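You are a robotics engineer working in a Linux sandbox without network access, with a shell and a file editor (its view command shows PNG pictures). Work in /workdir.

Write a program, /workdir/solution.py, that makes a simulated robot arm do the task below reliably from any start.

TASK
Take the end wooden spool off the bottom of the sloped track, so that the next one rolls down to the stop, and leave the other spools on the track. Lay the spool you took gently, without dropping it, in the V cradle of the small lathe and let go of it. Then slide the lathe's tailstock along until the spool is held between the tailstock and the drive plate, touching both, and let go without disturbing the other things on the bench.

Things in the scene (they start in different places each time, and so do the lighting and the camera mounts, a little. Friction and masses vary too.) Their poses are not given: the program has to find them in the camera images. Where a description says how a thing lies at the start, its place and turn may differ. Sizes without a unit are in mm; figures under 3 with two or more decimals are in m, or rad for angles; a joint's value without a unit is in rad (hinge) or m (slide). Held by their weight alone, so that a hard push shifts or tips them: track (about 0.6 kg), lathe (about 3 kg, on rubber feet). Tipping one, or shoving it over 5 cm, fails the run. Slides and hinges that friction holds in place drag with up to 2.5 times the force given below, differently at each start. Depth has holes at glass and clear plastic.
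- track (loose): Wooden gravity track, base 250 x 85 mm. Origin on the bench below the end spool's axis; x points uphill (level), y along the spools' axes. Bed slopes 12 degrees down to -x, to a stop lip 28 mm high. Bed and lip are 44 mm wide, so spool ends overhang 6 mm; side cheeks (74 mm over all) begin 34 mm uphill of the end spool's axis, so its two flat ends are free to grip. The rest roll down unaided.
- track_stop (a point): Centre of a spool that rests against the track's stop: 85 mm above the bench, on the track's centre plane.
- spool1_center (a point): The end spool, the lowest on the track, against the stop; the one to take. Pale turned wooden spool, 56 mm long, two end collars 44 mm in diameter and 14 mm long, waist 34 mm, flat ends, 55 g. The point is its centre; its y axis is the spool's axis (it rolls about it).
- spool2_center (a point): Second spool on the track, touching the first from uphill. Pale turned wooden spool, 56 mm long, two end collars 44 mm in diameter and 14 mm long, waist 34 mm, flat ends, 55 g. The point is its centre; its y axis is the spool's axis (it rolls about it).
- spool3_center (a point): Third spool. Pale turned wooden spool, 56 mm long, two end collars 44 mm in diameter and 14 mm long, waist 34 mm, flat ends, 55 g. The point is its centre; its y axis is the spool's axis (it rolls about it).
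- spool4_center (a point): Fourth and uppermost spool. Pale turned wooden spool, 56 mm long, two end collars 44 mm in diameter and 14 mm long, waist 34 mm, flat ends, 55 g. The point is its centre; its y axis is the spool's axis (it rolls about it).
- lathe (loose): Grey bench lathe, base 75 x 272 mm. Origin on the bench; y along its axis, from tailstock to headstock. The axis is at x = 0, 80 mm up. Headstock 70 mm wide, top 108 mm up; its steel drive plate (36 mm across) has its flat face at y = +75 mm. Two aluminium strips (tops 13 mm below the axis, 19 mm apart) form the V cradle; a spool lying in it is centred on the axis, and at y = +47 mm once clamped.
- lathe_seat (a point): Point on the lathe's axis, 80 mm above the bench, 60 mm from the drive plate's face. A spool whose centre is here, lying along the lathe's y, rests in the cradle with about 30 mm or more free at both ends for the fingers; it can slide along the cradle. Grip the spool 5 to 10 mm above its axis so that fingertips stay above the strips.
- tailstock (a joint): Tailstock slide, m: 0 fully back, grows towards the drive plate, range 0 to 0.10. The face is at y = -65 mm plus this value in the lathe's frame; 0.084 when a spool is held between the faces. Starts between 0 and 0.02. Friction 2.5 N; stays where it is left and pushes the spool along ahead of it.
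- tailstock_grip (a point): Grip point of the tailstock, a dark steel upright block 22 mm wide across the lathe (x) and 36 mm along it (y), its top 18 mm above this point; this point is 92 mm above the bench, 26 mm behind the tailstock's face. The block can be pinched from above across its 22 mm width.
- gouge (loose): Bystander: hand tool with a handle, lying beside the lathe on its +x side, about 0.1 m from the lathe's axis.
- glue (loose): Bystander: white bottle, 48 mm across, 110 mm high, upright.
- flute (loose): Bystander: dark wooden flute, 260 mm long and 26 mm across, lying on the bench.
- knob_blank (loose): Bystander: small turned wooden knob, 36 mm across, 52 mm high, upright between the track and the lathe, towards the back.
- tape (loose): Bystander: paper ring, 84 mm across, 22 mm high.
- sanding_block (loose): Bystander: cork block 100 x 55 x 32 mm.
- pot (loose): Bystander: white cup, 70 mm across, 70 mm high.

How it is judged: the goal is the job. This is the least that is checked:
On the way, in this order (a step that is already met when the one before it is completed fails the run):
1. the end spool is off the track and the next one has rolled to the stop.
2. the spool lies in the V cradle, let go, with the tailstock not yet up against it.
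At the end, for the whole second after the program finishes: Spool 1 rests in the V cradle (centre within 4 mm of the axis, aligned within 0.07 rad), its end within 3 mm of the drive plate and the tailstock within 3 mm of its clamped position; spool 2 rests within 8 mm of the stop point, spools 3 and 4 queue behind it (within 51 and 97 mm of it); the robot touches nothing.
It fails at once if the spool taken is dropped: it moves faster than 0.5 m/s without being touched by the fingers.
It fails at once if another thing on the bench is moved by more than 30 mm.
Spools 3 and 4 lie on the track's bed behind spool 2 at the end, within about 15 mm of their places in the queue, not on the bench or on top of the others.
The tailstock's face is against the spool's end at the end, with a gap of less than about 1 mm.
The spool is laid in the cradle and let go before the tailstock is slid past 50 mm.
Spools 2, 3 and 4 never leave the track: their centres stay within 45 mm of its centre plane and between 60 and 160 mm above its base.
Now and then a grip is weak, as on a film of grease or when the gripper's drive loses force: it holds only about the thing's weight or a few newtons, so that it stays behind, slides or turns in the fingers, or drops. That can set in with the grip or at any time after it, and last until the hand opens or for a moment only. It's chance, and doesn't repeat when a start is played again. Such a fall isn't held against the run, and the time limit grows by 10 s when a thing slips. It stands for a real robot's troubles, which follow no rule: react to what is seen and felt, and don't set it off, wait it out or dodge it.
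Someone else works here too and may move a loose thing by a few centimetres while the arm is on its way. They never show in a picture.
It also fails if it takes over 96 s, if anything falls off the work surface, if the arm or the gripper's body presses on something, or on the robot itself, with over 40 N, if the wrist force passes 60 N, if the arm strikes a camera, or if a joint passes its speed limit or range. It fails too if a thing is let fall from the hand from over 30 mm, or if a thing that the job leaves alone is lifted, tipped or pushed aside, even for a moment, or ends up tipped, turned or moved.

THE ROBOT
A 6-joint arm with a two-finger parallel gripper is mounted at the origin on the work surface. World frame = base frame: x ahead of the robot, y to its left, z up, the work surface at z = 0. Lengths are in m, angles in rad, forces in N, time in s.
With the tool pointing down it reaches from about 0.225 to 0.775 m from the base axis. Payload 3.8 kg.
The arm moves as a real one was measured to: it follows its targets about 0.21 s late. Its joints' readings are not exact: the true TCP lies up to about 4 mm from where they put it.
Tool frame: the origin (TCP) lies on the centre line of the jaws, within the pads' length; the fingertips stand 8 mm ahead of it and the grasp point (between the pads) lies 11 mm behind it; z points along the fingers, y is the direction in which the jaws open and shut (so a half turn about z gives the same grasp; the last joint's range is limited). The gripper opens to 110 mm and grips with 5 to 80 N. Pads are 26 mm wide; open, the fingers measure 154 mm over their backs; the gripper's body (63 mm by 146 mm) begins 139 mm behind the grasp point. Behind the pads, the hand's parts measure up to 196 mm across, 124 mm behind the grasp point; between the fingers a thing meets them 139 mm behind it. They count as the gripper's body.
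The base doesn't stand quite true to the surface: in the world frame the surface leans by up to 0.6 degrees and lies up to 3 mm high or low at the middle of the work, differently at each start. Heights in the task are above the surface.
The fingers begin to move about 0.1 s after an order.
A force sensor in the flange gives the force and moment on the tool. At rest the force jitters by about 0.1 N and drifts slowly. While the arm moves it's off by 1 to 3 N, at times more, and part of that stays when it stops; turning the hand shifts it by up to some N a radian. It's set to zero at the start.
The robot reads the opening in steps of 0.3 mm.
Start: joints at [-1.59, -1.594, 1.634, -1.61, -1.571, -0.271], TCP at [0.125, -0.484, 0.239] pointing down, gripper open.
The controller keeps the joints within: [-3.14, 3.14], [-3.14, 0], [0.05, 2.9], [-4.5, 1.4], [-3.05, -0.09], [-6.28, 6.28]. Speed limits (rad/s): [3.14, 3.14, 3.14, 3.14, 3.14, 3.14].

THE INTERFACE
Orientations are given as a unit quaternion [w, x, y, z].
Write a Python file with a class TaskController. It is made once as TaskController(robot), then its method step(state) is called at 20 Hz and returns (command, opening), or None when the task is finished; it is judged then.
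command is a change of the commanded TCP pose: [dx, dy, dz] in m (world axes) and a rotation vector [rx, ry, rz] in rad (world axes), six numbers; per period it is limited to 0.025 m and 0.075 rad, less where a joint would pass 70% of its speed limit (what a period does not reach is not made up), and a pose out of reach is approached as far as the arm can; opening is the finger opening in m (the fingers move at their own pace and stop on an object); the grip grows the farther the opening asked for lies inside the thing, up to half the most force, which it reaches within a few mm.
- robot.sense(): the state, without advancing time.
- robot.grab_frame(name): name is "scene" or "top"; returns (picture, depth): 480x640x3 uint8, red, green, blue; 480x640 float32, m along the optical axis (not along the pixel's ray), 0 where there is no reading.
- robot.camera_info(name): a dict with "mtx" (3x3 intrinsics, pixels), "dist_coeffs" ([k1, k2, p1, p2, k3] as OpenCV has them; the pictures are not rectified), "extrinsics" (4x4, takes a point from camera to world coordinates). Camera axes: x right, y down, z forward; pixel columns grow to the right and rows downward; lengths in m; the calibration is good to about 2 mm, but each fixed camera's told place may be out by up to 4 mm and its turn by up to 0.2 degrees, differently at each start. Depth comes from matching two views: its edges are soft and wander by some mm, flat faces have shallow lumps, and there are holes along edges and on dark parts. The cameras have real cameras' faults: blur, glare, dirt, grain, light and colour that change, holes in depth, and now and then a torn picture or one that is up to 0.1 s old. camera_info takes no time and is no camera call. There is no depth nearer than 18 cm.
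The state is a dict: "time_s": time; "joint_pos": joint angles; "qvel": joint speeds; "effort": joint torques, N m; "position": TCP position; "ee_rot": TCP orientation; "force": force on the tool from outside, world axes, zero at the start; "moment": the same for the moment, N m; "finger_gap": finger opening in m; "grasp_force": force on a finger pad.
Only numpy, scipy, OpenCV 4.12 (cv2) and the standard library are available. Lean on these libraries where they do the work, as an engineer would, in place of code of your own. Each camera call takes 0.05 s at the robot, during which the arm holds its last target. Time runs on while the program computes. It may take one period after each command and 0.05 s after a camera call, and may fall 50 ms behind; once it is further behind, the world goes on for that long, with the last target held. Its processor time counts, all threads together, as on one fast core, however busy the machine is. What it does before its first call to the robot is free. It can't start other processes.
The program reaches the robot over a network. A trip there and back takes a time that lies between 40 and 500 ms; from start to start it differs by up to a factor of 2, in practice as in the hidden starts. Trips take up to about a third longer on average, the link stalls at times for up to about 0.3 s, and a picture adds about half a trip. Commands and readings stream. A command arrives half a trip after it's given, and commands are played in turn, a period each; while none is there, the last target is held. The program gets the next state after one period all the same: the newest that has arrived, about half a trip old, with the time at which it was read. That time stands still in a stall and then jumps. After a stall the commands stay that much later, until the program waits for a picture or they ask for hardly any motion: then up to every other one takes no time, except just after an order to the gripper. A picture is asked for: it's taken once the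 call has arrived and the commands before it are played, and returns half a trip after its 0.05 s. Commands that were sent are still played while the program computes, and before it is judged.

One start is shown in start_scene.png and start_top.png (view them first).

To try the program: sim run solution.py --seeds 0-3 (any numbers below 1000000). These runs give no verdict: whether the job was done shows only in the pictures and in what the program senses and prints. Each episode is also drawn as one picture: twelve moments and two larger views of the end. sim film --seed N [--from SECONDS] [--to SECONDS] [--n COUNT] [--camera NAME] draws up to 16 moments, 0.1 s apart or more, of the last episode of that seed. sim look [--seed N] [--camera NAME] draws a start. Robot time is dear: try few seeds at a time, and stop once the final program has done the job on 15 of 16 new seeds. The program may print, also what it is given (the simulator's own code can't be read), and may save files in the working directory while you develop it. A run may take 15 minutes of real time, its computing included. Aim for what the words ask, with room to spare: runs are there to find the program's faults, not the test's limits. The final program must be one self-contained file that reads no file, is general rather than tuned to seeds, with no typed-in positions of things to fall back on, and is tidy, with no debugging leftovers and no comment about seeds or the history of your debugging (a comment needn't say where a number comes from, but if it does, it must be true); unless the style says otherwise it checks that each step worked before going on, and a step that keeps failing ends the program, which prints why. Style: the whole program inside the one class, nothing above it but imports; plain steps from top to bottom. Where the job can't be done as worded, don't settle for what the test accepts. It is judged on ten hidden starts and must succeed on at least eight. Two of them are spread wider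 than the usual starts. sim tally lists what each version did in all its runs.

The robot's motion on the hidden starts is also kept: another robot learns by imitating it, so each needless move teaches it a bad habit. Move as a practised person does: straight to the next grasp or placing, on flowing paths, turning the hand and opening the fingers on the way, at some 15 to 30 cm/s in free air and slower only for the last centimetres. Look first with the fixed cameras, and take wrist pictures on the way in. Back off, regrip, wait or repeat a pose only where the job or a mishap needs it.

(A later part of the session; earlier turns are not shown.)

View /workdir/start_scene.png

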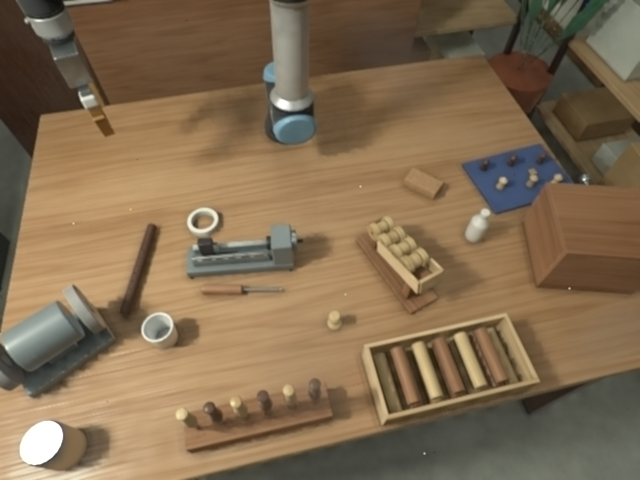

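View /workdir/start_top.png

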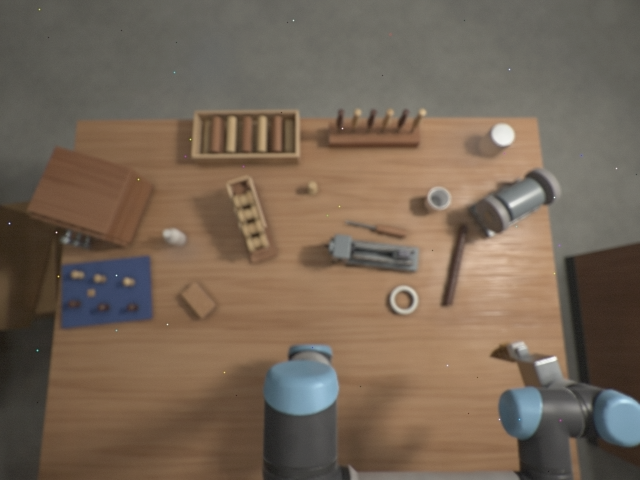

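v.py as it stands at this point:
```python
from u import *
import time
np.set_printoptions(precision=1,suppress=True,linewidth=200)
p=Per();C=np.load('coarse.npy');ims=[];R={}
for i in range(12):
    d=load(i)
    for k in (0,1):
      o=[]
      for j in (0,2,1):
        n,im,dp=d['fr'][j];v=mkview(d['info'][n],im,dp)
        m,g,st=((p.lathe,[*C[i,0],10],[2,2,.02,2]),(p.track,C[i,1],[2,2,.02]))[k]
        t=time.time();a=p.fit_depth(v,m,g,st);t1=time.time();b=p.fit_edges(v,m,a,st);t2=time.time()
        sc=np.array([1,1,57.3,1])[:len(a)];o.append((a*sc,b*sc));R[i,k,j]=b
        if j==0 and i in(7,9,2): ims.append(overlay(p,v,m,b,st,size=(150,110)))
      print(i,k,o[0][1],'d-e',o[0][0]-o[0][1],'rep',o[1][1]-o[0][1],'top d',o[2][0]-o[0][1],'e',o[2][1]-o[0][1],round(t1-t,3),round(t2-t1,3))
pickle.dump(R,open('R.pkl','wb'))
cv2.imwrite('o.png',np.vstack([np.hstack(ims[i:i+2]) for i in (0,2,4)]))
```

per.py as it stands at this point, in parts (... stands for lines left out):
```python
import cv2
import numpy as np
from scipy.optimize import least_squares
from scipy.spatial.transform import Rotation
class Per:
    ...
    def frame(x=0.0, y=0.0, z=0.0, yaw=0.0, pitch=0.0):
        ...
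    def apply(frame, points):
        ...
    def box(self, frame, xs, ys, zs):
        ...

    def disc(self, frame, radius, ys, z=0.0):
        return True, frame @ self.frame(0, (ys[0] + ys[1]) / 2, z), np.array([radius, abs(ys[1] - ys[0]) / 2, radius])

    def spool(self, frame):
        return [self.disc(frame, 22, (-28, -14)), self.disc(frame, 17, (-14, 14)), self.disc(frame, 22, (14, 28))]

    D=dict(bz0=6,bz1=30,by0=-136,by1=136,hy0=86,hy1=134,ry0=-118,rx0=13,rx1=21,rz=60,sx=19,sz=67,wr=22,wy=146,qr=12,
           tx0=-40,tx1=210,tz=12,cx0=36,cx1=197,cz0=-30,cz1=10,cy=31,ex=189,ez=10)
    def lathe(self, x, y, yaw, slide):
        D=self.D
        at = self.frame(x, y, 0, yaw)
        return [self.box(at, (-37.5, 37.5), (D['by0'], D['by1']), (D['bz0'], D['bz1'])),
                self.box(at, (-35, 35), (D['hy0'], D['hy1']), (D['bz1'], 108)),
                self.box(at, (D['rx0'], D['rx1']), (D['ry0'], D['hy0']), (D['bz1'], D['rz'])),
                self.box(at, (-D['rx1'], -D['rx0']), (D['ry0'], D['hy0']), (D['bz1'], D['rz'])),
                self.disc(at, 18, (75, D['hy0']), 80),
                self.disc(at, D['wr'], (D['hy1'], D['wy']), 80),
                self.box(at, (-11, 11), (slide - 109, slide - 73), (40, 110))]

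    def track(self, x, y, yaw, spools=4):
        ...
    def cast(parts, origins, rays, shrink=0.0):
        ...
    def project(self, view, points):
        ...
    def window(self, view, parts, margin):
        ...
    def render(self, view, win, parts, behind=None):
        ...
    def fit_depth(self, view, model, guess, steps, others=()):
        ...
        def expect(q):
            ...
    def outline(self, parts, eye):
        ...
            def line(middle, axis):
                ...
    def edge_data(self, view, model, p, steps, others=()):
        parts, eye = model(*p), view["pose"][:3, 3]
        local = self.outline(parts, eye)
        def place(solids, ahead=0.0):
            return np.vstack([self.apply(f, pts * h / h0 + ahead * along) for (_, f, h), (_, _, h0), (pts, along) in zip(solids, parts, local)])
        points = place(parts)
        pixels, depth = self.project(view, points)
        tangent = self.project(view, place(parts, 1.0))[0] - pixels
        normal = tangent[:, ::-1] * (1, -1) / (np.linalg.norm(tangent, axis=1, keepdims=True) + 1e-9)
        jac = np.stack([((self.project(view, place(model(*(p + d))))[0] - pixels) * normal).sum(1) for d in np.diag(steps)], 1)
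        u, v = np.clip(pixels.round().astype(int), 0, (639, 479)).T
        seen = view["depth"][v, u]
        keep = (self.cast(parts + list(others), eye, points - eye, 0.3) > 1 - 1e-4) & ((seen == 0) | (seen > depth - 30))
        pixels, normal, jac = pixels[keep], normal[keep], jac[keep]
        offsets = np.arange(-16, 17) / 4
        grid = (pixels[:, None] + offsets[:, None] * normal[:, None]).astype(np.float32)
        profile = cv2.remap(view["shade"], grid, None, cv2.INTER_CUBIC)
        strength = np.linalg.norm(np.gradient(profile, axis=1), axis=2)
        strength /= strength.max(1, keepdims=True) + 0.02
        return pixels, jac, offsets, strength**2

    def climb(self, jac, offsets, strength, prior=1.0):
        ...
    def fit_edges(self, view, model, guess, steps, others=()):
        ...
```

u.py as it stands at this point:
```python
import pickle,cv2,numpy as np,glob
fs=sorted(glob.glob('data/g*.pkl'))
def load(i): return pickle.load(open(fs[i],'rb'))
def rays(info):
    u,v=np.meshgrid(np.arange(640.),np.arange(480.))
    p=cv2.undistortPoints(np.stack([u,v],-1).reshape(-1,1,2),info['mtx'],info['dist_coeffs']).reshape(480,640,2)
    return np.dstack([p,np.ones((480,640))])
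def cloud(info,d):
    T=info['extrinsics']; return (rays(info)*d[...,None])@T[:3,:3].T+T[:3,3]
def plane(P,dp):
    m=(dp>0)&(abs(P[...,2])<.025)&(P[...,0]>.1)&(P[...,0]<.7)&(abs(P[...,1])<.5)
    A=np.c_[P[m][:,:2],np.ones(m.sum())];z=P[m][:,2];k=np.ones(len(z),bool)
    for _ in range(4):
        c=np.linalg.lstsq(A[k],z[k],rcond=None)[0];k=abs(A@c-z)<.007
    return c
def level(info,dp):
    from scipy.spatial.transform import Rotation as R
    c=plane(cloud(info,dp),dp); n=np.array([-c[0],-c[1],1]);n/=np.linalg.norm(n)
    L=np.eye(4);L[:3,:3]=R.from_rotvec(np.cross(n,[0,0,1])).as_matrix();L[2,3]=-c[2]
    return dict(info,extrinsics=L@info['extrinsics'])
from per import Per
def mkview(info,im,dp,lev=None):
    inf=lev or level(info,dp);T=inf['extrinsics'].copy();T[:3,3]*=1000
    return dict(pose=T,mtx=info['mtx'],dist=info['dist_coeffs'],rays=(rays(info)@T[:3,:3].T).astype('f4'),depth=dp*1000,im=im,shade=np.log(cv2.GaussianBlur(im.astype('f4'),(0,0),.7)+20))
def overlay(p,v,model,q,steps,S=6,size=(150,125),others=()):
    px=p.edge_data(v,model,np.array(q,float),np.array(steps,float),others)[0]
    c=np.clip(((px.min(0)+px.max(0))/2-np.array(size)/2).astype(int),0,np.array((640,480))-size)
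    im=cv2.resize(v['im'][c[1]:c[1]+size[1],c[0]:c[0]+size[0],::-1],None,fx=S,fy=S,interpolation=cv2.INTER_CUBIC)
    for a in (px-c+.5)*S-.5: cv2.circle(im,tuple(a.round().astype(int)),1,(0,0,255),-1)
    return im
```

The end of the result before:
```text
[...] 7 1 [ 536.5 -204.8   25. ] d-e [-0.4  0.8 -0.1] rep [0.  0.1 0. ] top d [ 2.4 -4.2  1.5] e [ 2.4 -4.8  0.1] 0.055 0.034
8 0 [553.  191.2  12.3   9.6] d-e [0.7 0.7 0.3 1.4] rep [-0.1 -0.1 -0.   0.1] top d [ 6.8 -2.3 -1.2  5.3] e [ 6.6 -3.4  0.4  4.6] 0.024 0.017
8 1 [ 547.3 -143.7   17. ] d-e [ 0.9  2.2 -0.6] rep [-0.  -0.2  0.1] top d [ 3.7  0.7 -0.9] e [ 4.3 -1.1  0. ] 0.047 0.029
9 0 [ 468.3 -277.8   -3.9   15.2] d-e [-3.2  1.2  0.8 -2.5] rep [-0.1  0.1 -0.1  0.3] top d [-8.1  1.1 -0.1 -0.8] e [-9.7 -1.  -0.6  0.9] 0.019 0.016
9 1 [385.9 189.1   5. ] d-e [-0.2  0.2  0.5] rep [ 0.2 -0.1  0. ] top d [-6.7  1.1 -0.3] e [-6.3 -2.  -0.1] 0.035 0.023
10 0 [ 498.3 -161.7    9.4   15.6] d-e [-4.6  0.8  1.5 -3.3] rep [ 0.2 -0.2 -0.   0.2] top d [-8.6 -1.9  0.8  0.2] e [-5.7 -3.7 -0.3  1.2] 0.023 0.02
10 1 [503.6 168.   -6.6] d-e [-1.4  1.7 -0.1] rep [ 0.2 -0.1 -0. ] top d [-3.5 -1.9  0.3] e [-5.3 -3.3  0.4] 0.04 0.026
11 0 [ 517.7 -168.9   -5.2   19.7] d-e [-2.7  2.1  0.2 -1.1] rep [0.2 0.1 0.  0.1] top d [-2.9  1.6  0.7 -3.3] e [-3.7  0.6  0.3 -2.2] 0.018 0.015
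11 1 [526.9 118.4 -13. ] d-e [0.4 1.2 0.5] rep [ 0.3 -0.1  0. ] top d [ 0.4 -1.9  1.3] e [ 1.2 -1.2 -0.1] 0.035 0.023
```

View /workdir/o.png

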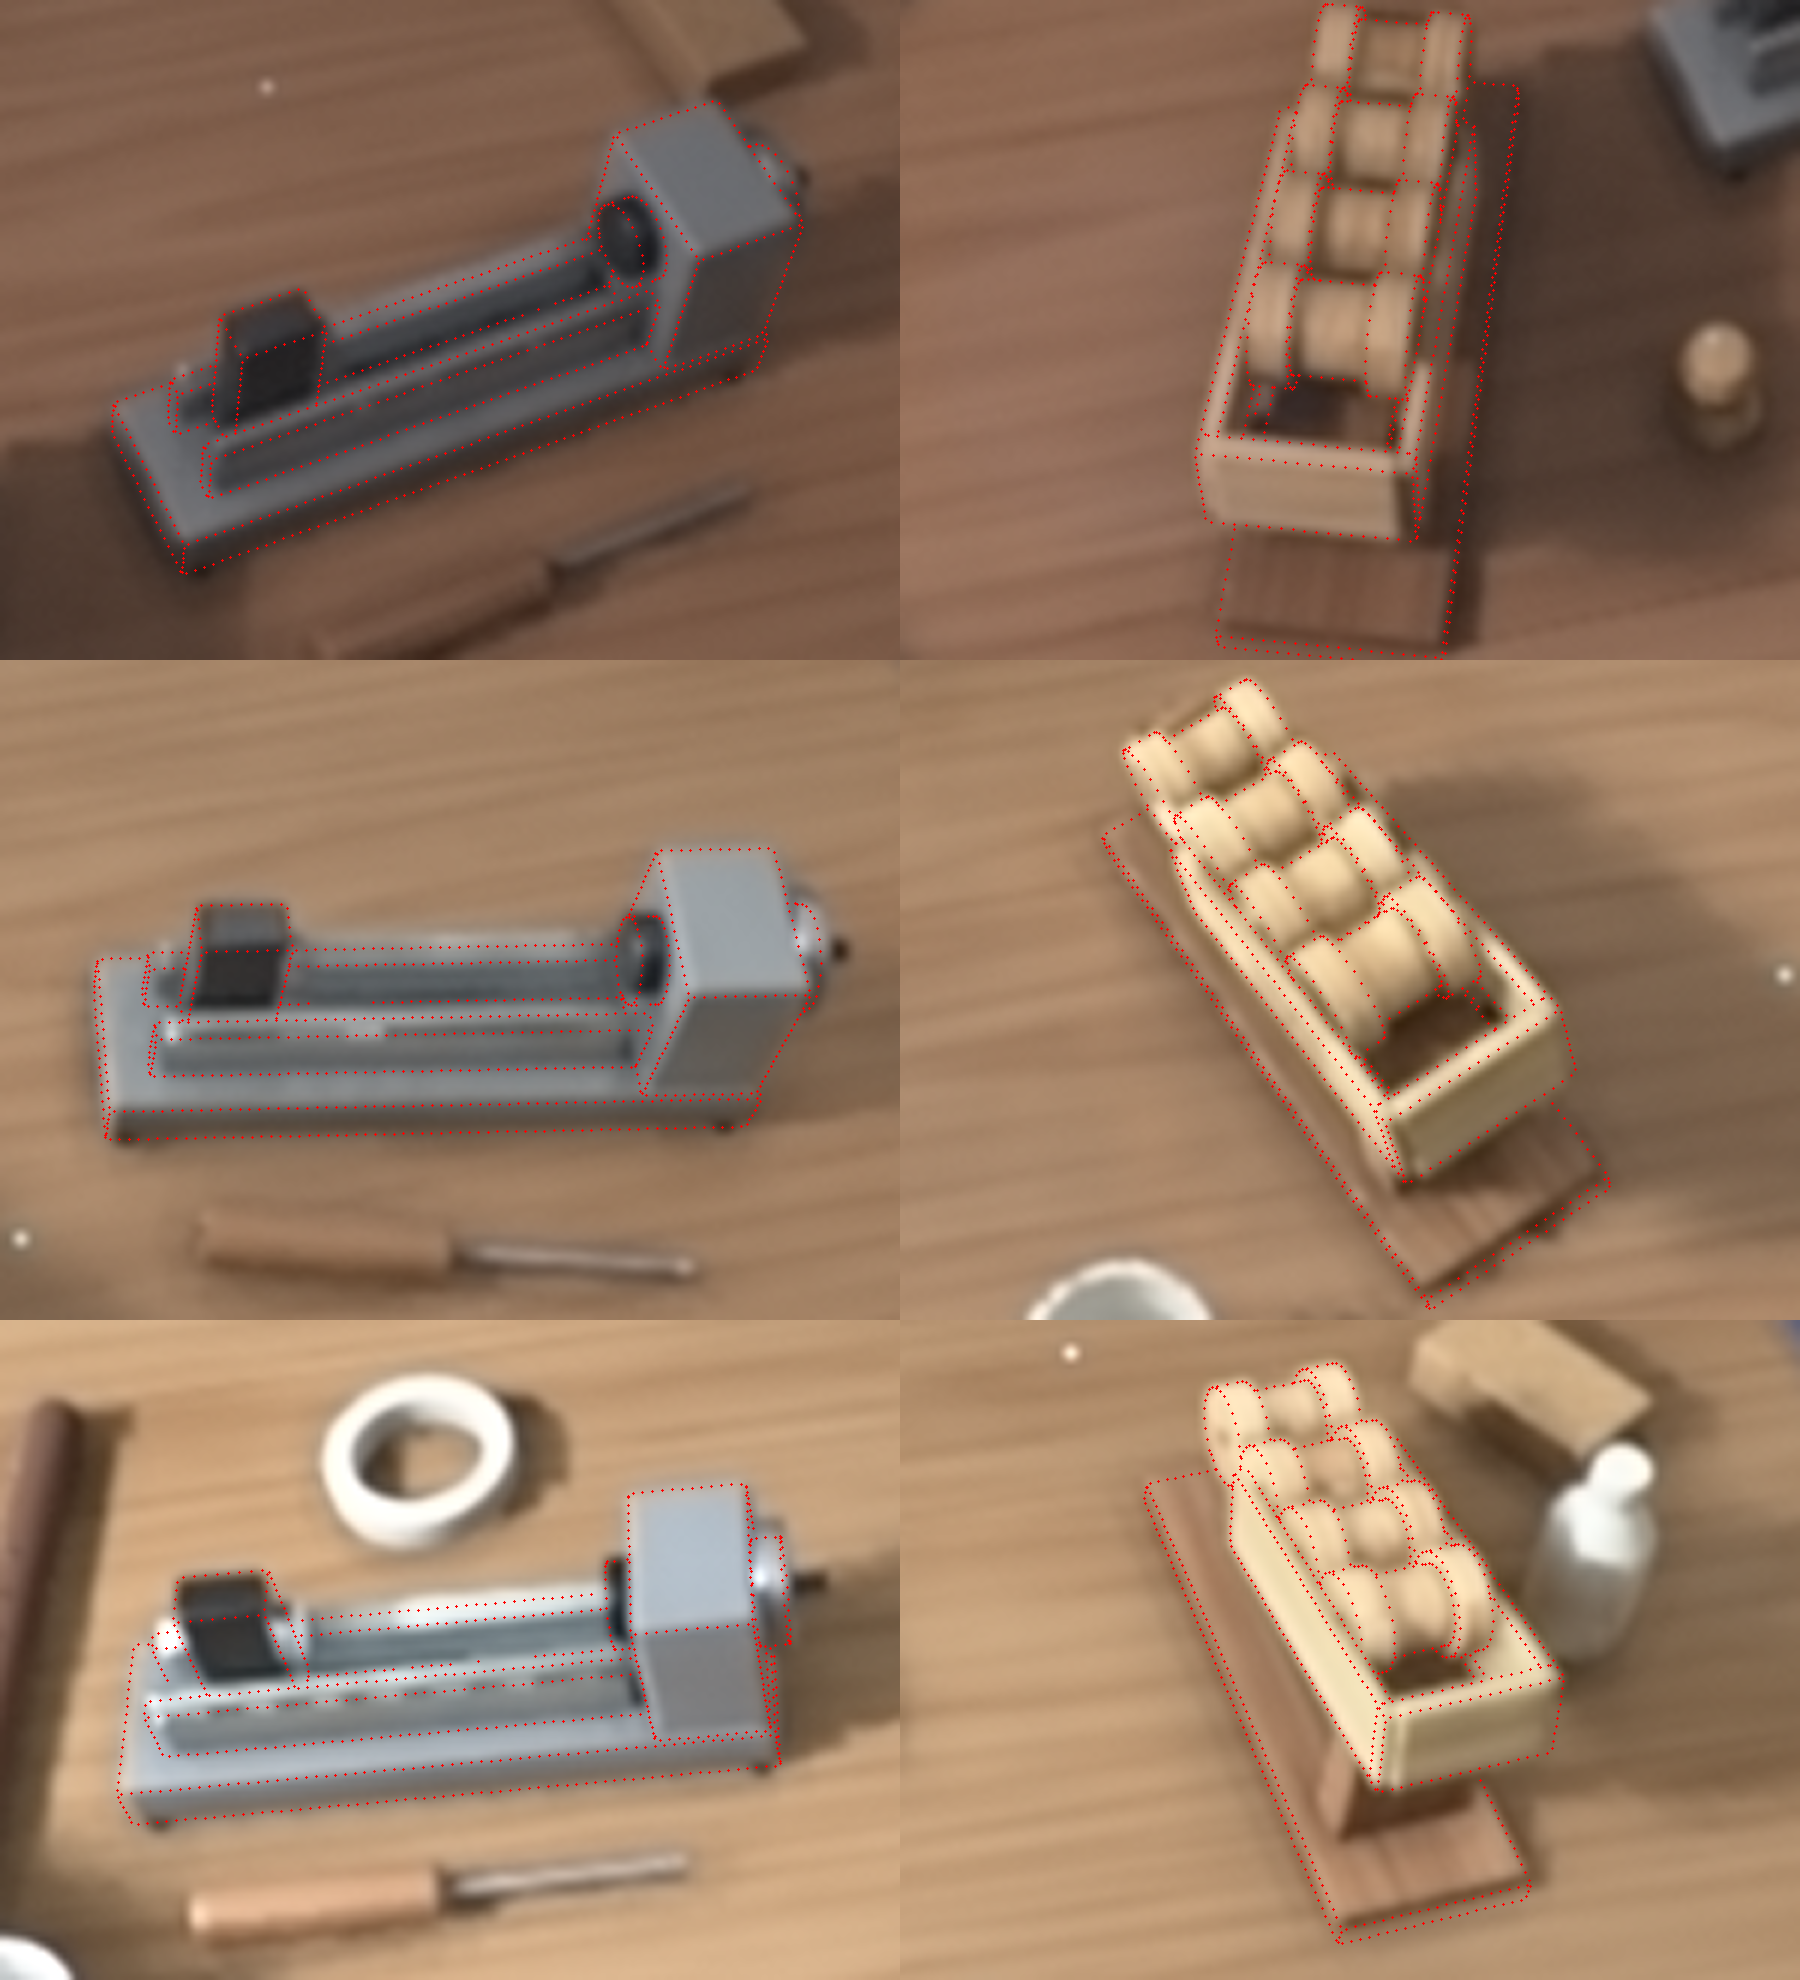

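```bash
cd /workdir; python3 - <<'E'
s=open('per.py').read()
s=s.replace("""                self.disc(at, 18, (75,""","""                self.box(at @ self.frame(z=80, pitch=-np.pi / 4), (D['s0'], D['s1']), (D['sy0'], D['sy1']), (D['st'], -22)),
                self.box(at @ self.frame(z=80, pitch=np.pi / 4), (-D['s1'], -D['s0']), (D['sy0'], D['sy1']), (D['st'], -22)),
                self.disc(at, 18, (75,""").replace("sx=19,sz=67","s0=-8.5,s1=3.6,st=-25,sy0=-116,sy1=74").replace("rx0=13,rx1=21,rz=60","rx0=13,rx1=19,rz=56").replace("tx0=-40,tx1=210","tx0=-42,tx1=206").replace("ry0=-118","ry0=-114")
open('per.py','w').write(s)
E
cat > ba.py <<'E'
from u import *
from scipy.linalg import block_diag
p=Per();R=pickle.load(open('R.pkl','rb'));V=[]
for i in range(12):
    d=load(i);n,im,dp=d['fr'][0];V.append(mkview(d['info'][n],(im.astype('f4')+d['fr'][2][1])/2,dp));V[-1]['im']=im
for k,keys in enumerate((['bz0','bz1','by0','by1','hy0','hy1','ry0','rx0','rx1','rz','wr','wy','sy0','s1','st'],['tx0','tx1','tz','cx0','cx1','cz0','cz1','cy','ex','ez'])):
  m0,st=((p.lathe,[2,2,.02,2]),(p.track,[2,2,.02]))[k];n=len(st)
  def m(*q):
    old=p.D;p.D=dict(old,**dict(zip(keys,q[n:])));r=m0(*q[:n]);p.D=old;return r
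  for it in range(4):
    dv=np.array([p.D[a] for a in keys],float);S=np.r_[st,np.ones(len(keys))*.5]
    E=[p.edge_data(V[i],m,np.r_[R[i,k,0],dv],S) for i in range(12)]
    J=np.hstack([block_diag(*[e[1][:,:n] for e in E]),np.vstack([e[1][:,n:] for e in E])])
    mv=p.climb(J,E[0][2],np.vstack([e[3] for e in E]))
    for i in range(12):R[i,k,0]=R[i,k,0]+mv[i*n:i*n+n]*st
    p.D=dict(p.D,**dict(zip(keys,dv+mv[12*n:]*.5)))
    print({a:round(float(p.D[a]),1) for a in keys})
ims=[overlay(p,V[i],p.lathe,R[i,0,0],[2,2,.02,2],size=(150,100)) for i in (0,1,6,7,9,10)]
cv2.imwrite('o.png',np.vstack([np.hstack(ims[i:i+2]) for i in (0,2,4)]))
E
python3 ba.py
```

View /workdir/o.png

```text
{'bz0': 2.1, 'bz1': 24.2, 'by0': -136.9, 'by1': 135.6, 'hy0': 84.1, 'hy1': 133.5, 'ry0': -113.9, 'rx0': 11.4, 'rx1': 20.3, 'rz': 58.9, 'wr': 21.6, 'wy': 146.7, 'sy0': -115.2, 's1': 4.4, 'st': -20.1}
{'bz0': -0.4, 'bz1': 22.3, 'by0': -137.6, 'by1': 135.3, 'hy0': 83.6, 'hy1': 133.0, 'ry0': -113.9, 'rx0': 9.8, 'rx1': 20.9, 'rz': 59.7, 'wr': 21.0, 'wy': 147.2, 'sy0': -114.5, 's1': 3.9, 'st': -21.4}
{'bz0': -1.9, 'bz1': 21.9, 'by0': -138.0, 'by1': 135.0, 'hy0': 83.5, 'hy1': 132.8, 'ry0': -114.4, 'rx0': 9.9, 'rx1': 20.4, 'rz': 57.8, 'wr': 20.3, 'wy': 147.4, 'sy0': -113.9, 's1': 3.8, 'st': -21.5}
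{'bz0': -2.7, 'bz1': 22.2, 'by0': -138.2, 'by1': 134.6, 'hy0': 83.2, 'hy1': 132.5, 'ry0': -114.5, 'rx0': 10.0, 'rx1': 21.0, 'rz': 58.4, 'wr': 19.8, 'wy': 147.5, 'sy0': -113.5, 's1': 3.8, 'st': -21.4}
{'tx0': -42.2, 'tx1': 205.3, 'tz': 12.3, 'cx0': 36.1, 'cx1': 198.0, 'cz0': -30.4, 'cz1': 8.9, 'cy': 30.3, 'ex': 187.8, 'ez': 9.8}
{'tx0': -42.5, 'tx1': 205.2, 'tz': 12.4, 'cx0': 36.1, 'cx1': 198.1, 'cz0': -30.5, 'cz1': 8.2, 'cy': 30.0, 'ex': 187.3, 'ez': 9.3}
{'tx0': -42.6, 'tx1': 205.1, 'tz': 12.3, 'cx0': 36.0, 'cx1': 198.0, 'cz0': -30.6, 'cz1': 7.7, 'cy': 30.0, 'ex': 186.9, 'ez': 9.0}
{'tx0': -42.8, 'tx1': 205.1, 'tz': 12.3, 'cx0': 35.9, 'cx1': 197.8, 'cz0': -30.7, 'cz1': 7.3, 'cy': 30.0, 'ex': 186.7, 'ez': 8.7}
```

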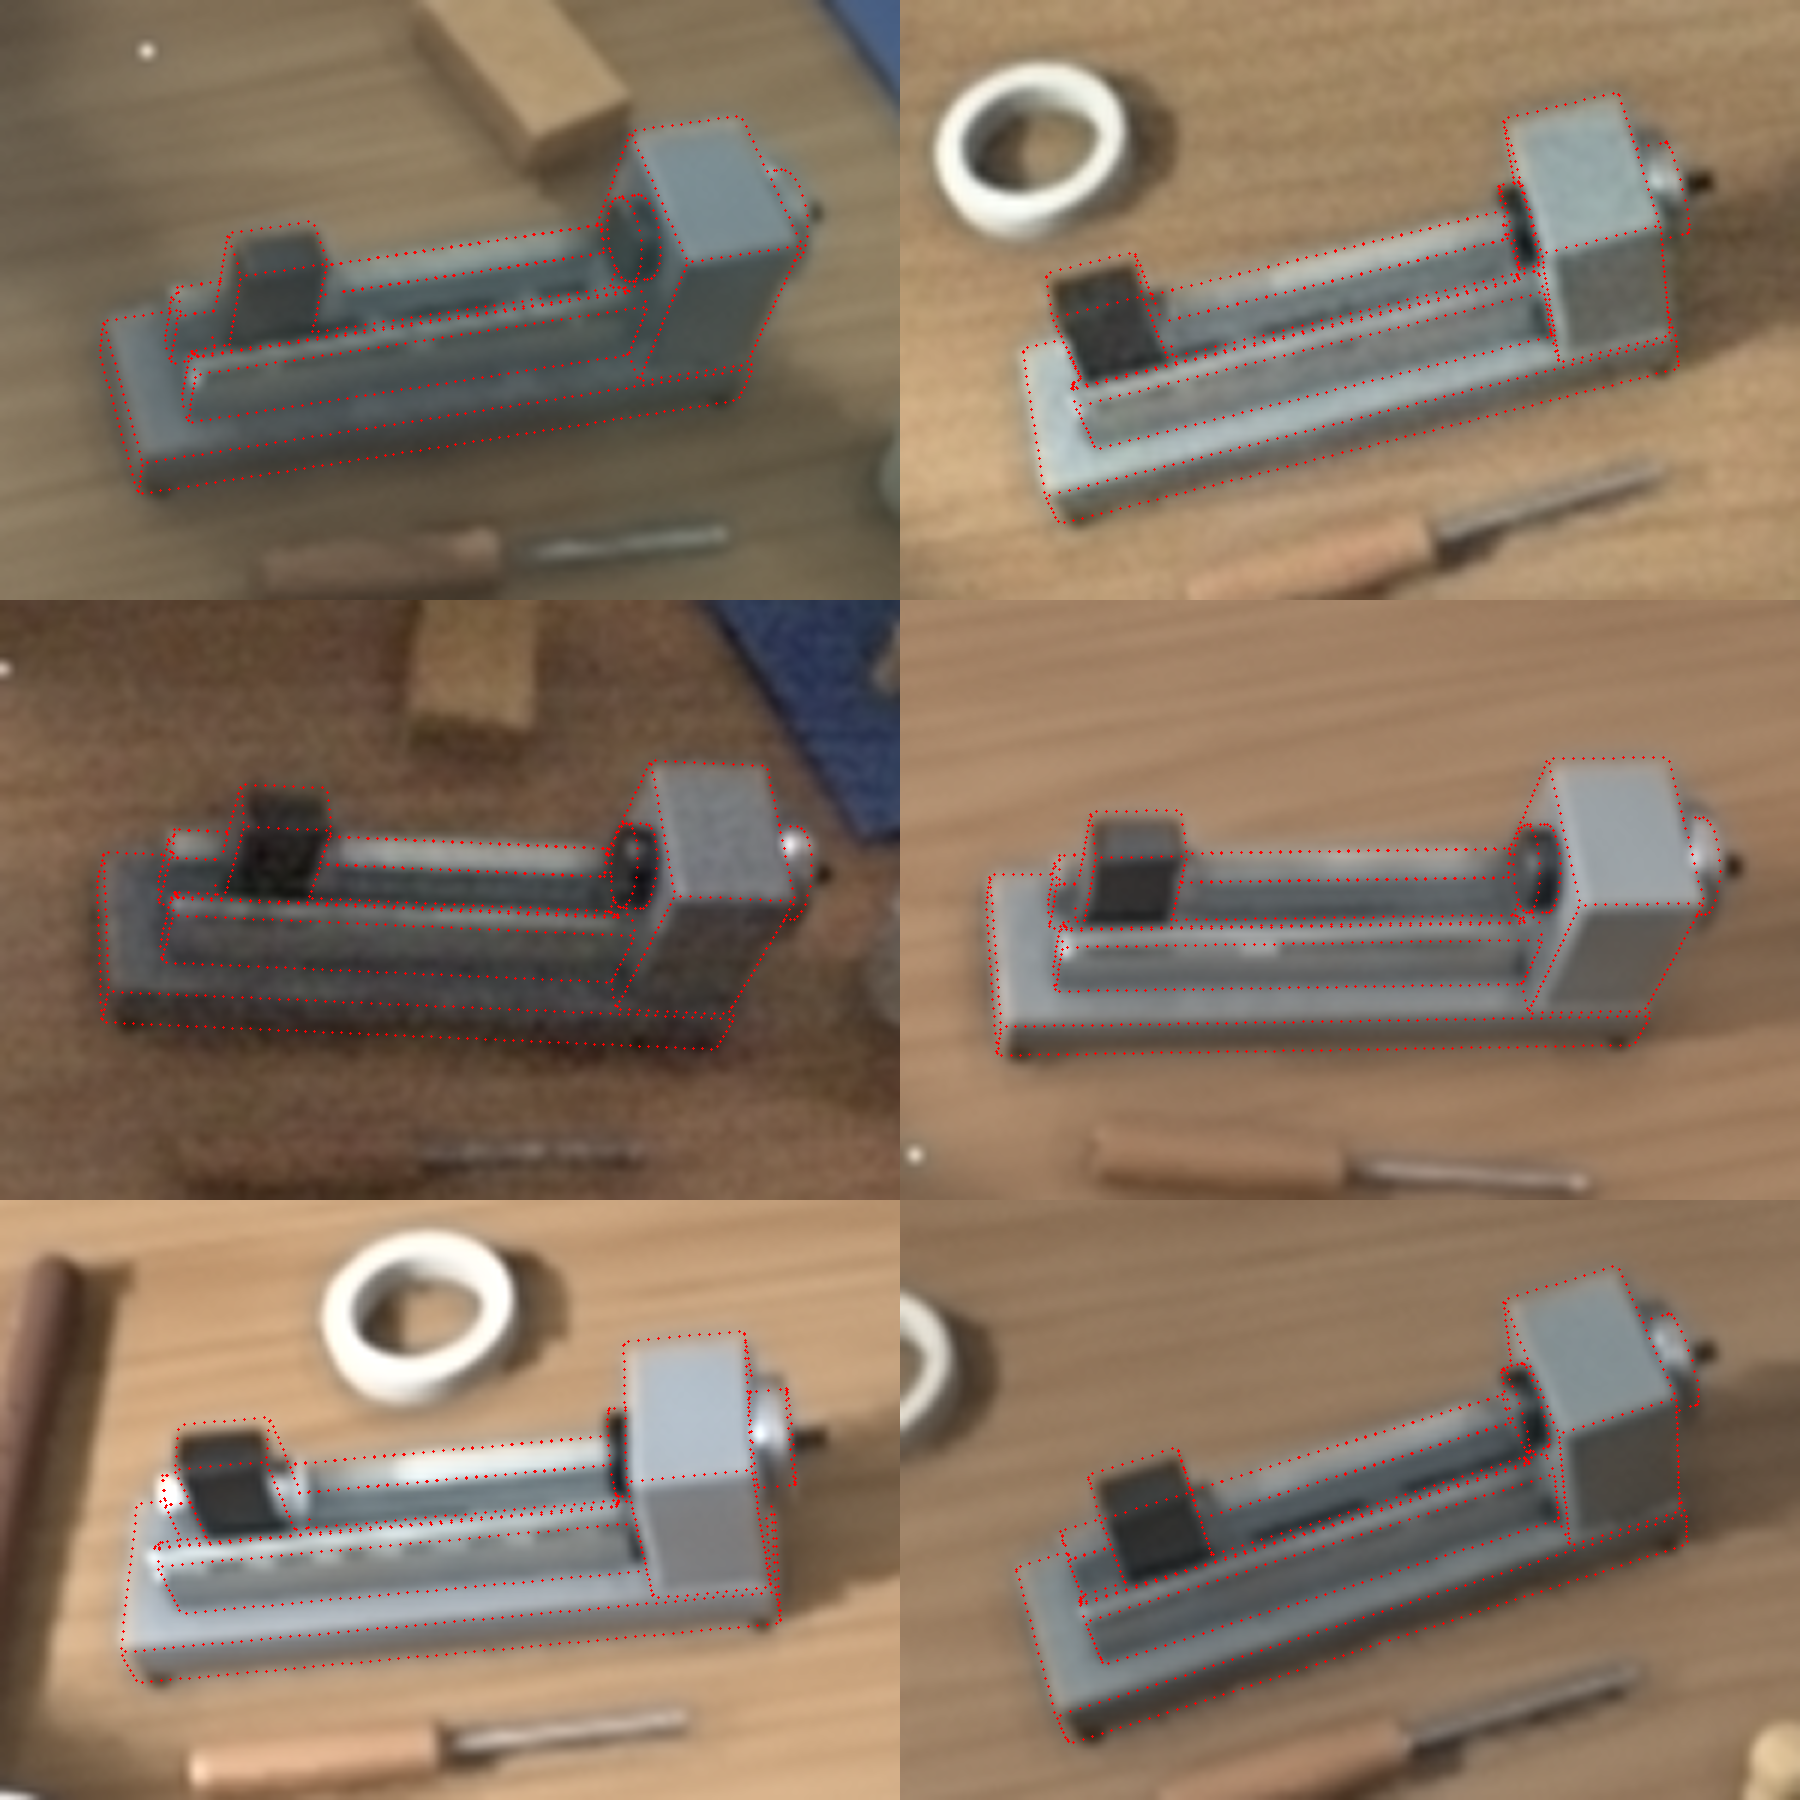

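```bash
cd /workdir; python3 - <<'E'
s=open('per.py').read()
s=s.replace("(-11, 11), (slide - 109, slide - 73), (40, 110)","(-11, 11), (slide - 91-D['th'], slide - 91+D['th']), (40, D['tt'])").replace("(-35, 35), (D['hy0']","(-D['hw'], D['hw']), (D['hy0']").replace("D=dict(","D=dict(th=18,tt=110,hw=35,sl=28,sr=22,")
s=s.replace("self.disc(frame, 22, (-28, -14))","self.disc(frame, self.D['sr'], (-self.D['sl'], -14))").replace("self.disc(frame, 22, (14, 28))","self.disc(frame, self.D['sr'], (14, self.D['sl']))")
s=s.replace("strength /= strength.max(1, keepdims=True) + 0.02","strength /= strength.max(1, keepdims=True) + 0.02 * profile.mean((1, 2))[:, None]")
s=s.replace("bz0=6,bz1=30","bz0=3,bz1=26").replace("rx0=13,rx1=19,rz=56","rx0=11,rx1=20,rz=58").replace("hy0=86,hy1=134","hy0=84,hy1=134")
open('per.py','w').write(s)
s=open('u.py').read()
s=s.replace("shade=np.log(cv2.GaussianBlur(im.astype('f4'),(0,0),.7)+20)","shade=cv2.GaussianBlur(im.astype('f4')**G,(0,0),.6)").replace("fs=sorted","import os;G=float(os.environ.get('G',1));fs=sorted")
open('u.py','w').write(s)
s=open('ba.py').read()
s=s.replace("'sy0','s1','st']","'sy0','th','tt','hw']").replace("'ez']","'ez','sl','sr']").replace("    print({","    if it==3:print({").replace("ims=[","pickle.dump(R,open('R2.pkl','wb'));ims=[")
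open('ba.py','w').write(s)
E
G=2.2 python3 ba.py;G=1.6 python3 ba.py; G=1 python3 ba.py
```

```text
{'bz0': -6.3, 'bz1': 23.8, 'by0': -136.4, 'by1': 133.7, 'hy0': 85.5, 'hy1': 132.8, 'ry0': -114.7, 'rx0': 11.1, 'rx1': 21.8, 'rz': 59.3, 'wr': 19.4, 'wy': 146.8, 'sy0': -113.1, 'th': 17.4, 'tt': 105.4, 'hw': 35.0}
{'tx0': -44.0, 'tx1': 200.3, 'tz': 3.6, 'cx0': 34.6, 'cx1': 196.5, 'cz0': -31.4, 'cz1': 1.9, 'cy': 31.1, 'ex': 188.2, 'ez': 7.5, 'sl': 28.2, 'sr': 19.6}
{'bz0': -5.5, 'bz1': 22.9, 'by0': -136.9, 'by1': 133.6, 'hy0': 85.0, 'hy1': 132.6, 'ry0': -114.7, 'rx0': 10.8, 'rx1': 21.0, 'rz': 58.3, 'wr': 19.6, 'wy': 147.0, 'sy0': -113.3, 'th': 17.1, 'tt': 104.8, 'hw': 35.5}
{'tx0': -43.8, 'tx1': 200.6, 'tz': 4.1, 'cx0': 34.9, 'cx1': 196.8, 'cz0': -31.4, 'cz1': 2.7, 'cy': 31.0, 'ex': 187.9, 'ez': 7.6, 'sl': 28.5, 'sr': 19.9}
{'bz0': -4.7, 'bz1': 22.2, 'by0': -137.4, 'by1': 133.8, 'hy0': 84.4, 'hy1': 132.5, 'ry0': -114.6, 'rx0': 10.4, 'rx1': 20.8, 'rz': 57.8, 'wr': 20.1, 'wy': 147.3, 'sy0': -113.6, 'th': 16.8, 'tt': 104.2, 'hw': 35.8}
{'tx0': -43.4, 'tx1': 201.4, 'tz': 6.2, 'cx0': 35.4, 'cx1': 197.4, 'cz0': -31.1, 'cz1': 4.2, 'cy': 30.8, 'ex': 187.8, 'ez': 8.1, 'sl': 28.6, 'sr': 20.4}
```

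```bash
cd /workdir; cat > bad.py <<'E'
from u import *
p=Per();R=pickle.load(open('R.pkl','rb'));V={}
for i in range(12):
    d=load(i)
    for j in (0,1):
        n,im,dp=d['fr'][j];V[i,j]=mkview(d['info'][n],im,dp)
for k,keys in enumerate((['bz1','by0','hy0','hy1','ry0','rx0','rx1','rz','tt','th','hw','st'],['tx0','tx1','tz','cx1','cz0','cz1','ez','sr','sl'])):
  m0,st=((p.lathe,[2,2,.02,2]),(p.track,[2,2,.02]))[k];n=len(st)
  def m(*q):
    old=p.D;p.D=dict(old,**dict(zip(keys,q[n:])));r=m0(*q[:n]);p.D=old;return r
  for j in (0,1):
    dv=np.array([p.D[a] for a in keys],float);S=np.r_[st,np.ones(len(keys))*2]
    r=np.array([p.fit_depth(V[i,j],m,np.r_[R[i,k,j],dv],S) for i in range(12)])
    print(j,{a:(round(float(np.median(x)),1),round(float(x.std()),1)) for a,x in zip(keys,r[:,n:].T)})
    print(np.mean(r[:,:n]-[R[i,k,j] for i in range(12)],0))
E
python3 bad.py
```

```text
0 {'bz1': (29.5, 0.7), 'by0': (-137.2, 2.0), 'hy0': (83.8, 2.0), 'hy1': (134.6, 2.7), 'ry0': (-115.6, 3.0), 'rx0': (12.5, 1.1), 'rx1': (22.4, 1.2), 'rz': (58.7, 2.0), 'tt': (108.1, 2.0), 'th': (20.0, 1.5), 'hw': (34.4, 0.9), 'st': (-25.4, 1.7)}
[-2.24997761  3.12780962  0.00453719 -1.71428213]
1 {'bz1': (29.9, 1.2), 'by0': (-138.0, 2.1), 'hy0': (82.9, 1.8), 'hy1': (134.9, 2.9), 'ry0': (-118.4, 5.1), 'rx0': (11.5, 3.0), 'rx1': (23.2, 1.3), 'rz': (58.6, 3.3), 'tt': (105.8, 2.4), 'th': (19.5, 1.7), 'hw': (34.6, 1.5), 'st': (-22.6, 1.6)}
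[ 0.16254226  3.31448595  0.00428251 -2.84410188]
0 {'tx0': (-43.0, 7.1), 'tx1': (204.9, 0.9), 'tz': (12.3, 1.2), 'cx1': (197.2, 1.2), 'cz0': (-31.9, 1.6), 'cz1': (6.8, 3.3), 'ez': (8.5, 1.9), 'sr': (21.4, 0.7), 'sl': (28.3, 0.9)}
[-1.98805089e-01  1.26736648e+00 -2.59223503e-04]
1 {'tx0': (-43.1, 2.3), 'tx1': (204.7, 3.6), 'tz': (13.9, 2.2), 'cx1': (197.8, 2.1), 'cz0': (-31.9, 4.4), 'cz1': (7.2, 3.6), 'ez': (3.9, 6.0), 'sr': (22.4, 0.8), 'sl': (27.4, 0.9)}
[0.59743432 1.49896273 0.00220663]
```

```bash
cd /workdir; python3 - <<'E'
s=open('per.py').read()
i=s.index("    D=dict(");j=s.index("    def lathe")
s=s[:i]+"""    D=dict(th=18,tt=110,hw=35,sl=28,sr=22,bz0=0,bz1=28,by0=-138,by1=134,hy0=84,hy1=134,ry0=-115,rx0=12,rx1=22,rz=58,s0=-8.5,s1=3.6,st=-25,sy0=-115,sy1=74,wr=21,wy=147,
           tx0=-45,tx1=205,tz=12,cx0=34,cx1=197,cz0=-31,cz1=7,cy=30.5,ex=188,ez=8)
"""+s[j:]
s+='''
    def search(self, view, model, yaws, lo=(100, -600), hi=(900, 600)):
        cell, size = 6, 51
        points = (view["rays"] * view["depth"][..., None] + view["pose"][:3, 3])[view["depth"] > 0]
        points = points[(points[:, :2] > lo).all(1) & (points[:, :2] < hi).all(1) & (points[:, 2] < 150)]
        height = np.full((np.subtract(hi, lo) // cell).astype(int) + 1, -99, np.float32)
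        np.maximum.at(height, tuple(((points[:, :2] - lo) // cell).astype(int).T), points[:, 2])
        known = (height > -20).astype(np.float32)
        middle = np.mean([f[:3, 3] for _, f, _ in model(0, 0, 0)[:1]], 0)
        grid = (np.mgrid[:size, :size].reshape(2, -1).T - size // 2) * cell
        above = np.c_[grid + middle[:2], np.full(len(grid), 200)]
        shape = np.maximum(200 - self.cast(model(0, 0, 0), above, np.tile((0, 0, -1), (len(grid), 1))), 0).reshape(size, size)
        best = (np.inf,)
        for yaw in yaws:
            t = cv2.warpAffine(shape, cv2.getRotationMatrix2D((size // 2, size // 2), np.degrees(yaw), 1), (size, size))
            w = cv2.dilate((t > 5).astype(np.float32), np.ones((3, 3)))
            a, b, c, n = (cv2.matchTemplate(known * height ** i, w * t ** j, cv2.TM_CCORR) for i, j in ((2, 0), (1, 1), (0, 2), (0, 0)))
            cost = (a - 2 * b + c + 40 ** 2 * (w.sum() - n)) / w.sum()
            index = np.unravel_index(cost.argmin(), cost.shape)
            if cost[index] < best[0]:
                xy = lo + (np.add(index, size / 2)) * cell - self.apply(self.frame(yaw=yaw), middle)[:2]
                best = (cost[index], *xy, yaw)
        return best
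'''
open('per.py','w').write(s)
E
sed -i "s/get('G',1)/get('G',2)/" u.py
cat > v.py <<'E'
from u import *
import time
np.set_printoptions(precision=1,suppress=True,linewidth=200)
p=Per();R=pickle.load(open('R.pkl','rb'))
for i in range(12):
    d=load(i)
    for k in (0,1):
      o=[]
      for j in (0,1):
        n,im,dp=d['fr'][j];v=mkview(d['info'][n],im,dp)
        m,ex,st=((p.lathe,[10],[2,2,.02,2]),(p.track,[],[2,2,.02]))[k]
        t=time.time();c=p.search(v,lambda x,y,a:m(x,y,a,*ex),np.radians(np.arange(-180,180,10)));t1=time.time()
        a=p.fit_depth(v,m,[*c[1:],*ex],st);b=p.fit_edges(v,m,a,st)
        sc=np.array([1,1,57.3,1])[:len(a)]
        o+=[round(c[0]**.5),(c[1:]-b[:3])*sc[:3],(a-b)*sc,(b-R[i,k,j])*sc,'|']
      print(i,k,*o,round(t1-t,2))
E
OMP_NUM_THREADS=1 python3 v.py
cat > exp_body.py <<'E'
import pickle
class TaskController(Per):
    def __init__(s,robot):
        s.robot=robot;s.g=s.run();s.log=[];s.pics=[];s.open=110;s.tag=''
        s.info={n:robot.camera_info(n) for n in('scene','top')}
    def step(s,st):
        s.st=st
        if not s.log:
            s.pos=st['position']*1000;y=Rotation.from_quat(st['ee_rot'],scalar_first=True).as_matrix()[:,1];s.yaw=np.arctan2(-y[0],y[1])
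        s.log.append(dict(st,cmd=s.pos.copy(),yaw=s.yaw,open=s.open,tag=s.tag))
        r=next(s.g,None)
        if r is None: pickle.dump(dict(log=s.log,pics=s.pics,info=s.info),open('data/e%d.pkl'%int(s.info['top']['extrinsics'][0,3]*1e6),'wb'))
        return r
    def cmd(s,p,yaw=None):
        yaw=s.yaw if yaw is None else yaw
        c=np.r_[(p-s.pos)/1000,0,0,yaw-s.yaw];s.pos=np.array(p,float);s.yaw=yaw
        return c,s.open/1000
    def wait(s,t):
        for _ in range(int(t*20)): yield s.cmd(s.pos)
    def go(s,p,yaw=None,v=200):
        yaw=s.yaw if yaw is None else yaw;p0,y0=s.pos,s.yaw
        n=int(20*max(np.linalg.norm(p-p0)/v*1.5,abs(yaw-y0)*1.5,.4))
        for i in range(1,n+1):
            u=i/n;u=u*u*(3-2*u);yield s.cmd(p0+(p-p0)*u,y0+(yaw-y0)*u)
    def pic(s,n='scene'):
        im,dp=s.robot.grab_frame(n);s.pics.append((n,im,dp,s.robot.sense(),s.tag,s.pos.copy()));return im,dp
    def run(s):
        L=[];T=[]
        for n in ('scene','top'):
            im,dp=s.pic(n);inf=level(s.info[n],dp);v=mkview(s.info[n],im,dp,inf);B=s.info[n]['extrinsics']@np.linalg.inv(inf['extrinsics']);B[:3,3]*=1000
            for m,ex,st,o in ((s.lathe,[10],[2,2,.02,2],L),(s.track,[],[2,2,.02],T)):
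                c=s.search(v,lambda x,y,a:m(x,y,a,*ex),np.radians(np.arange(-60,61,10)))
                b=s.fit_edges(v,m,s.fit_depth(v,m,[*c[1:],*ex],st),st);o.append((B@s.frame(b[0],b[1],0,b[2]),b))
        sl=L[0][1][3];ly=L[0][1][2];ty=T[0][1][2];L=(L[0][0]+L[1][0])/2;T=(T[0][0]+T[1][0])/2
        s.open=85;s.tag='hover'
        yield from s.go(s.apply(T,(0,0,150)),ty);yield from s.wait(1);s.pic();s.pic('top')
        s.tag='down';yield from s.go(s.apply(T,(-1,0,88)),v=60);yield from s.wait(.7);s.pic()
        s.tag='close';s.open=45;yield from s.wait(1.5)
        s.tag='lift';yield from s.go(s.apply(T,(-5,0,180)),v=100)
        s.tag='carry';y=5+sl/2;yield from s.go(s.apply(L,(0,y,180)),ly);yield from s.go(s.apply(L,(0,y,130)));yield from s.wait(1);s.pic()
        s.tag='lower';yield from s.go(s.apply(L,(0,y,95)));yield from s.wait(.7);f0=s.st['force'];s.tag='touch'
        for i in range(100):
            if s.st['force'][2]-f0[2]>2.5:break
            yield s.cmd(s.pos-(0,0,.25))
        s.tag='hold';yield from s.wait(1);s.pic();s.tag='rel';s.open=64;yield from s.wait(1)
        s.tag='up';yield from s.go(s.apply(L,(0,y,135)));s.open=50
        yield from s.go(s.apply(L,(0,sl-91,135)),ly-np.pi/2);yield from s.wait(1);s.pic()
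        s.tag='down2';yield from s.go(s.apply(L,(0,sl-91,94)),v=60);s.open=34;yield from s.wait(1);s.pic();f0=s.st['force'];s.tag='pinch'
        for o in np.arange(34,19,-.25):
            s.open=o;f=(s.st['force']-f0)@L[:3,0]
            yield s.cmd(s.pos+L[:3,0]*np.clip(f*.02,-.2,.2)*(abs(f)>.7))
        yield from s.wait(1);s.pic();s.tag='slide'
        for i in range(200):
            f=(s.st['force']-f0)@L[:3,:3];left=-7-(s.pos-L[:3,3])@L[:3,1]
            if f[1]<-12 or left<-10:break
            yield s.cmd(s.pos+L[:3,0]*np.clip(f[0]*.02,-.2,.2)+L[:3,1]*(1.5 if left>8 else .2))
        s.tag='hold2';yield from s.wait(1);s.pic();s.open=45;s.tag='rel2';yield from s.wait(1)
        yield from s.go(s.pos+(0,0,50));yield from s.wait(.7);s.pic()
        s.info['L']=L;s.info['T']=T
E
(cat per.py; grep -v "from per" u.py; cat exp_body.py) > exp.py; sim run exp.py --seeds 0-2; ls data pics
```

```text
0 0 29 [3.  0.7 2.9] [-0.   1.   0.5  3. ] [-2.   2.  -0.6 -0.4] | 23 [-0.3 -1.8  2.4] [-1.7  0.1  0.6  1.3] [ 2.7  2.3  0.5 -3. ] | 0.14
0 1 36 [2.2 1.  1. ] [ 1.  -2.1  1.1] [-0.3  0.2  0.2] | 30 [-1.   0.7 -0.1] [-0.9  0.5 -0.2] [ 1.9 -0.2 -0. ] | 0.14
1 0 29 [1.5 4.9 3.8] [-0.2  2.4  0.   5.5] [-3.   1.9  0.1 -1.7] | 22 [1.9 4.8 3.6] [-0.8  2.9  0.1 -3.5] [ 0.6  1.3 -0.   4.2] | 0.13
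1 1 34 [ 0.   1.1 -1.2] [-1.3  1.6 -0.1] [-0.3  0.  -0.1] | 32 [ 0.7  7.3 -0.4] [-1.2  2.7  0.7] [ 1.5 -0.8  0.1] | 0.14
2 0 27 [ 4.6 -0.6  1.3] [-0.9  0.7  1.   0. ] [-2.5  1.9 -0.  -1.3] | 22 [-0.8  2.2 -0.7] [-2.6  0.8 -1.8 -1.9] [ 1.2  3.4  0.9 -3.9] | 0.12
2 1 36 [ 1.3  4.5 -1.1] [ 0.1  1.7 -0.3] [-0.1 -0.2 -0.1] | 29 [ 0.9  2.5 -1. ] [0.1 1.3 0.1] [ 0.4 -0.8  0.1] | 0.12
3 0 28 [2.6 0.  0.7] [0.6 1.2 0.  0.2] [-1.7  1.6 -0.  -2.6] | 21 [ 0.5  4.2 -0.2] [-0.5  3.2  0.1 -0.4] [ 1.3  0.2  0.2 -1.1] | 0.12
3 1 37 [-3.7 -3.1  0.9] [ 0.6  1.9 -0.4] [-0.2 -0.3  0. ] | 34 [1.8 0.8 0.8] [ 3.   1.9 -0.6] [ 0.2 -0.8 -0. ] | 0.13
4 0 28 [9.3 1.6 3. ] [ 2.3  2.2  0.9 -2.3] [-2.4  2.8 -0.2 -3.5] | 21 [-0.3  7.5  3.4] [-0.8  2.7  0.4 -2.7] [ 0.9  1.  -0.2 -1.5] | 0.13
4 1 36 [ -4.8 -10.7   4.7] [-1.5 -2.   1.3] [-0.5  0.   0. ] | 37 [ 2.7 12.8 -4.9] [-0.2  5.3 -1.7] [ 0.8 -0.4 -0.4] | 0.13
5 0 26 [ 3.1 -0.7 -0.6] [ 0.6  2.4 -0.1 -0.2] [-2.6  2.4  0.1 -2.2] | 19 [-2.8  2.4 -0.6] [-0.6  1.4  1.2 -4. ] [ 1.6  1.8  0.  -2.1] | 0.14
5 1 37 [ 1.2 -1.   2.5] [-0.4  0.7  0.7] [-0.2  0.3  0. ] | 38 [-5.3  3.4  2.3] [-0.5  2.8 -0.3] [ 2.1 -1.1  0.1] | 0.13
6 0 28 [ 3.4 -0.6  2.9] [ 0.2  2.4  0.2 -1.7] [-0.6  2.2 -0.  -0.9] | 23 [2.2 6.5 3.4] [-1.2  1.5  0.4  2.1] [ 1.6  1.8  0.1 -2.6] | 0.13
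6 1 40 [ 5.1  6.1 -4.7] [ 2.   2.5 -1.1] [-0.1 -0.1 -0.2] | 36 [-0.3  4.1 -3.9] [0.3 1.1 0.5] [ 1.5 -0.4 -0.1] | 0.13
7 0 26 [ 4.1 -1.1  0. ] [ 0.1  1.5  1.3 -0.4] [-2.3  2.5 -0.3 -1.9] | 19 [-5.7  0.1 -1.1] [-1.6  2.  -0.6  4.5] [ 1.5  1.9  0.7 -2.5] | 0.13
7 1 40 [ 1.2 -6.5  5.1] [ 0.3 -1.   1.4] [ 0.   0.3 -0.1] | 36 [-9.6  4.3 -5.3] [-3.3  1.2  0.1] [2.4 1.  0.2] | 0.14
8 0 26 [-2.2 -0.2 -1.7] [-1.6  1.6  0.6  0.1] [ 1.8 -0.1 -0.5  1.4] | 24 [-4.2 -0.1 -3.7] [-3.1 -1.3 -2.4  3.4] [ 3.3  3.3  1.  -2.7] | 0.13
8 1 38 [ 2.4 -7.2  3.2] [0.6 1.3 0.1] [ 0.1  0.5 -0.2] | 34 [-0.7  8.1 -7. ] [-1.4  3.2 -1.6] [ 1.2 -0.2 -0. ] | 0.14
9 0 31 [3.4 0.  3.7] [ 0.1  1.3  1.  -2.2] [-2.7  0.8  0.2 -1.1] | 25 [3.  0.6 5.6] [0.8 1.5 2.2 0.4] [ 1.4  1.2 -1.1 -2.4] | 0.09
9 1 41 [ 4.6 -8.   5. ] [ 0.7 -0.6  1. ] [-0.3  0.  -0. ] | 35 [-3.4 -0.1  5.4] [-2.   1.9  1.6] [ 2.   0.1 -0.3] | 0.1
10 0 26 [3.4 3.4 0.7] [-1.3  1.   1.5 -2.1] [-3.1  1.3 -0.  -1.6] | 19 [0.1 2.5 1. ] [-2.8  2.6  1.3  0.6] [-0.1 -0.2 -0.  -2.6] | 0.12
10 1 40 [ 0.8 10.6 -3.3] [-0.9  3.  -0.6] [-0.2  0.3 -0.1] | 35 [ 3.4  8.5 -3.3] [-0.2  2.9 -0.2] [ 2.5 -0.3 -0.4] | 0.12
11 0 29 [-3.7  3.7 -5.1] [-0.3  0.8 -0.3  0.1] [-2.6  2.2  0.3 -1.9] | 23 [1.9 4.5 6. ] [ 0.4  2.1  2.  -0.6] [ 1.1  0.8 -1.1 -1.9] | 0.1
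11 1 37 [ 0.5 -5.4  2.9] [-0.7  1.2  0.5] [ 0.8 -0.1  0.1] | 34 [-0.  -4.1  3.3] [0.3 0.1 1.2] [ 0.2 -0.2 -0.2] | 0.09
seed 0: ran (46.7 s, 0.57 s of it while the program computed)
  peaks (forces smoothed over 0.04 s; joint_speed as a share of its limit): {'wrist_N': 32.17, 'joint_speed': 0.29}
seed 1: ran (42.74 s, 0.42 s of it while the program computed)
  peaks (forces smoothed over 0.04 s; joint_speed as a share of its limit): {'wrist_N': 27.38, 'joint_speed': 0.28}
seed 2: ran (45.7 s, 0.45 s of it while the program computed)
  peaks (forces smoothed over 0.04 s; joint_speed as a share of its limit): {'wrist_N': 13.87, 'joint_speed': 0.29}
seed 0 drawn, picture: /workdir/pics/film_15_0.png
seed 1 drawn, picture: /workdir/pics/film_15_1.png
seed 2 drawn, picture: /workdir/pics/film_15_2.png
3 run
data:
e302899.pkl
e305845.pkl
e311704.pkl
g0.pkl
g1.pkl
g289448.pkl
g298633.pkl
g302899.pkl
g305019.pkl
g306531.pkl
g307085.pkl
g312877.pkl
g330190.pkl
g340641.pkl
g342843.pkl

pics:
film_15_0.png
film_15_1.png
film_15_2.png
look_1.png
```

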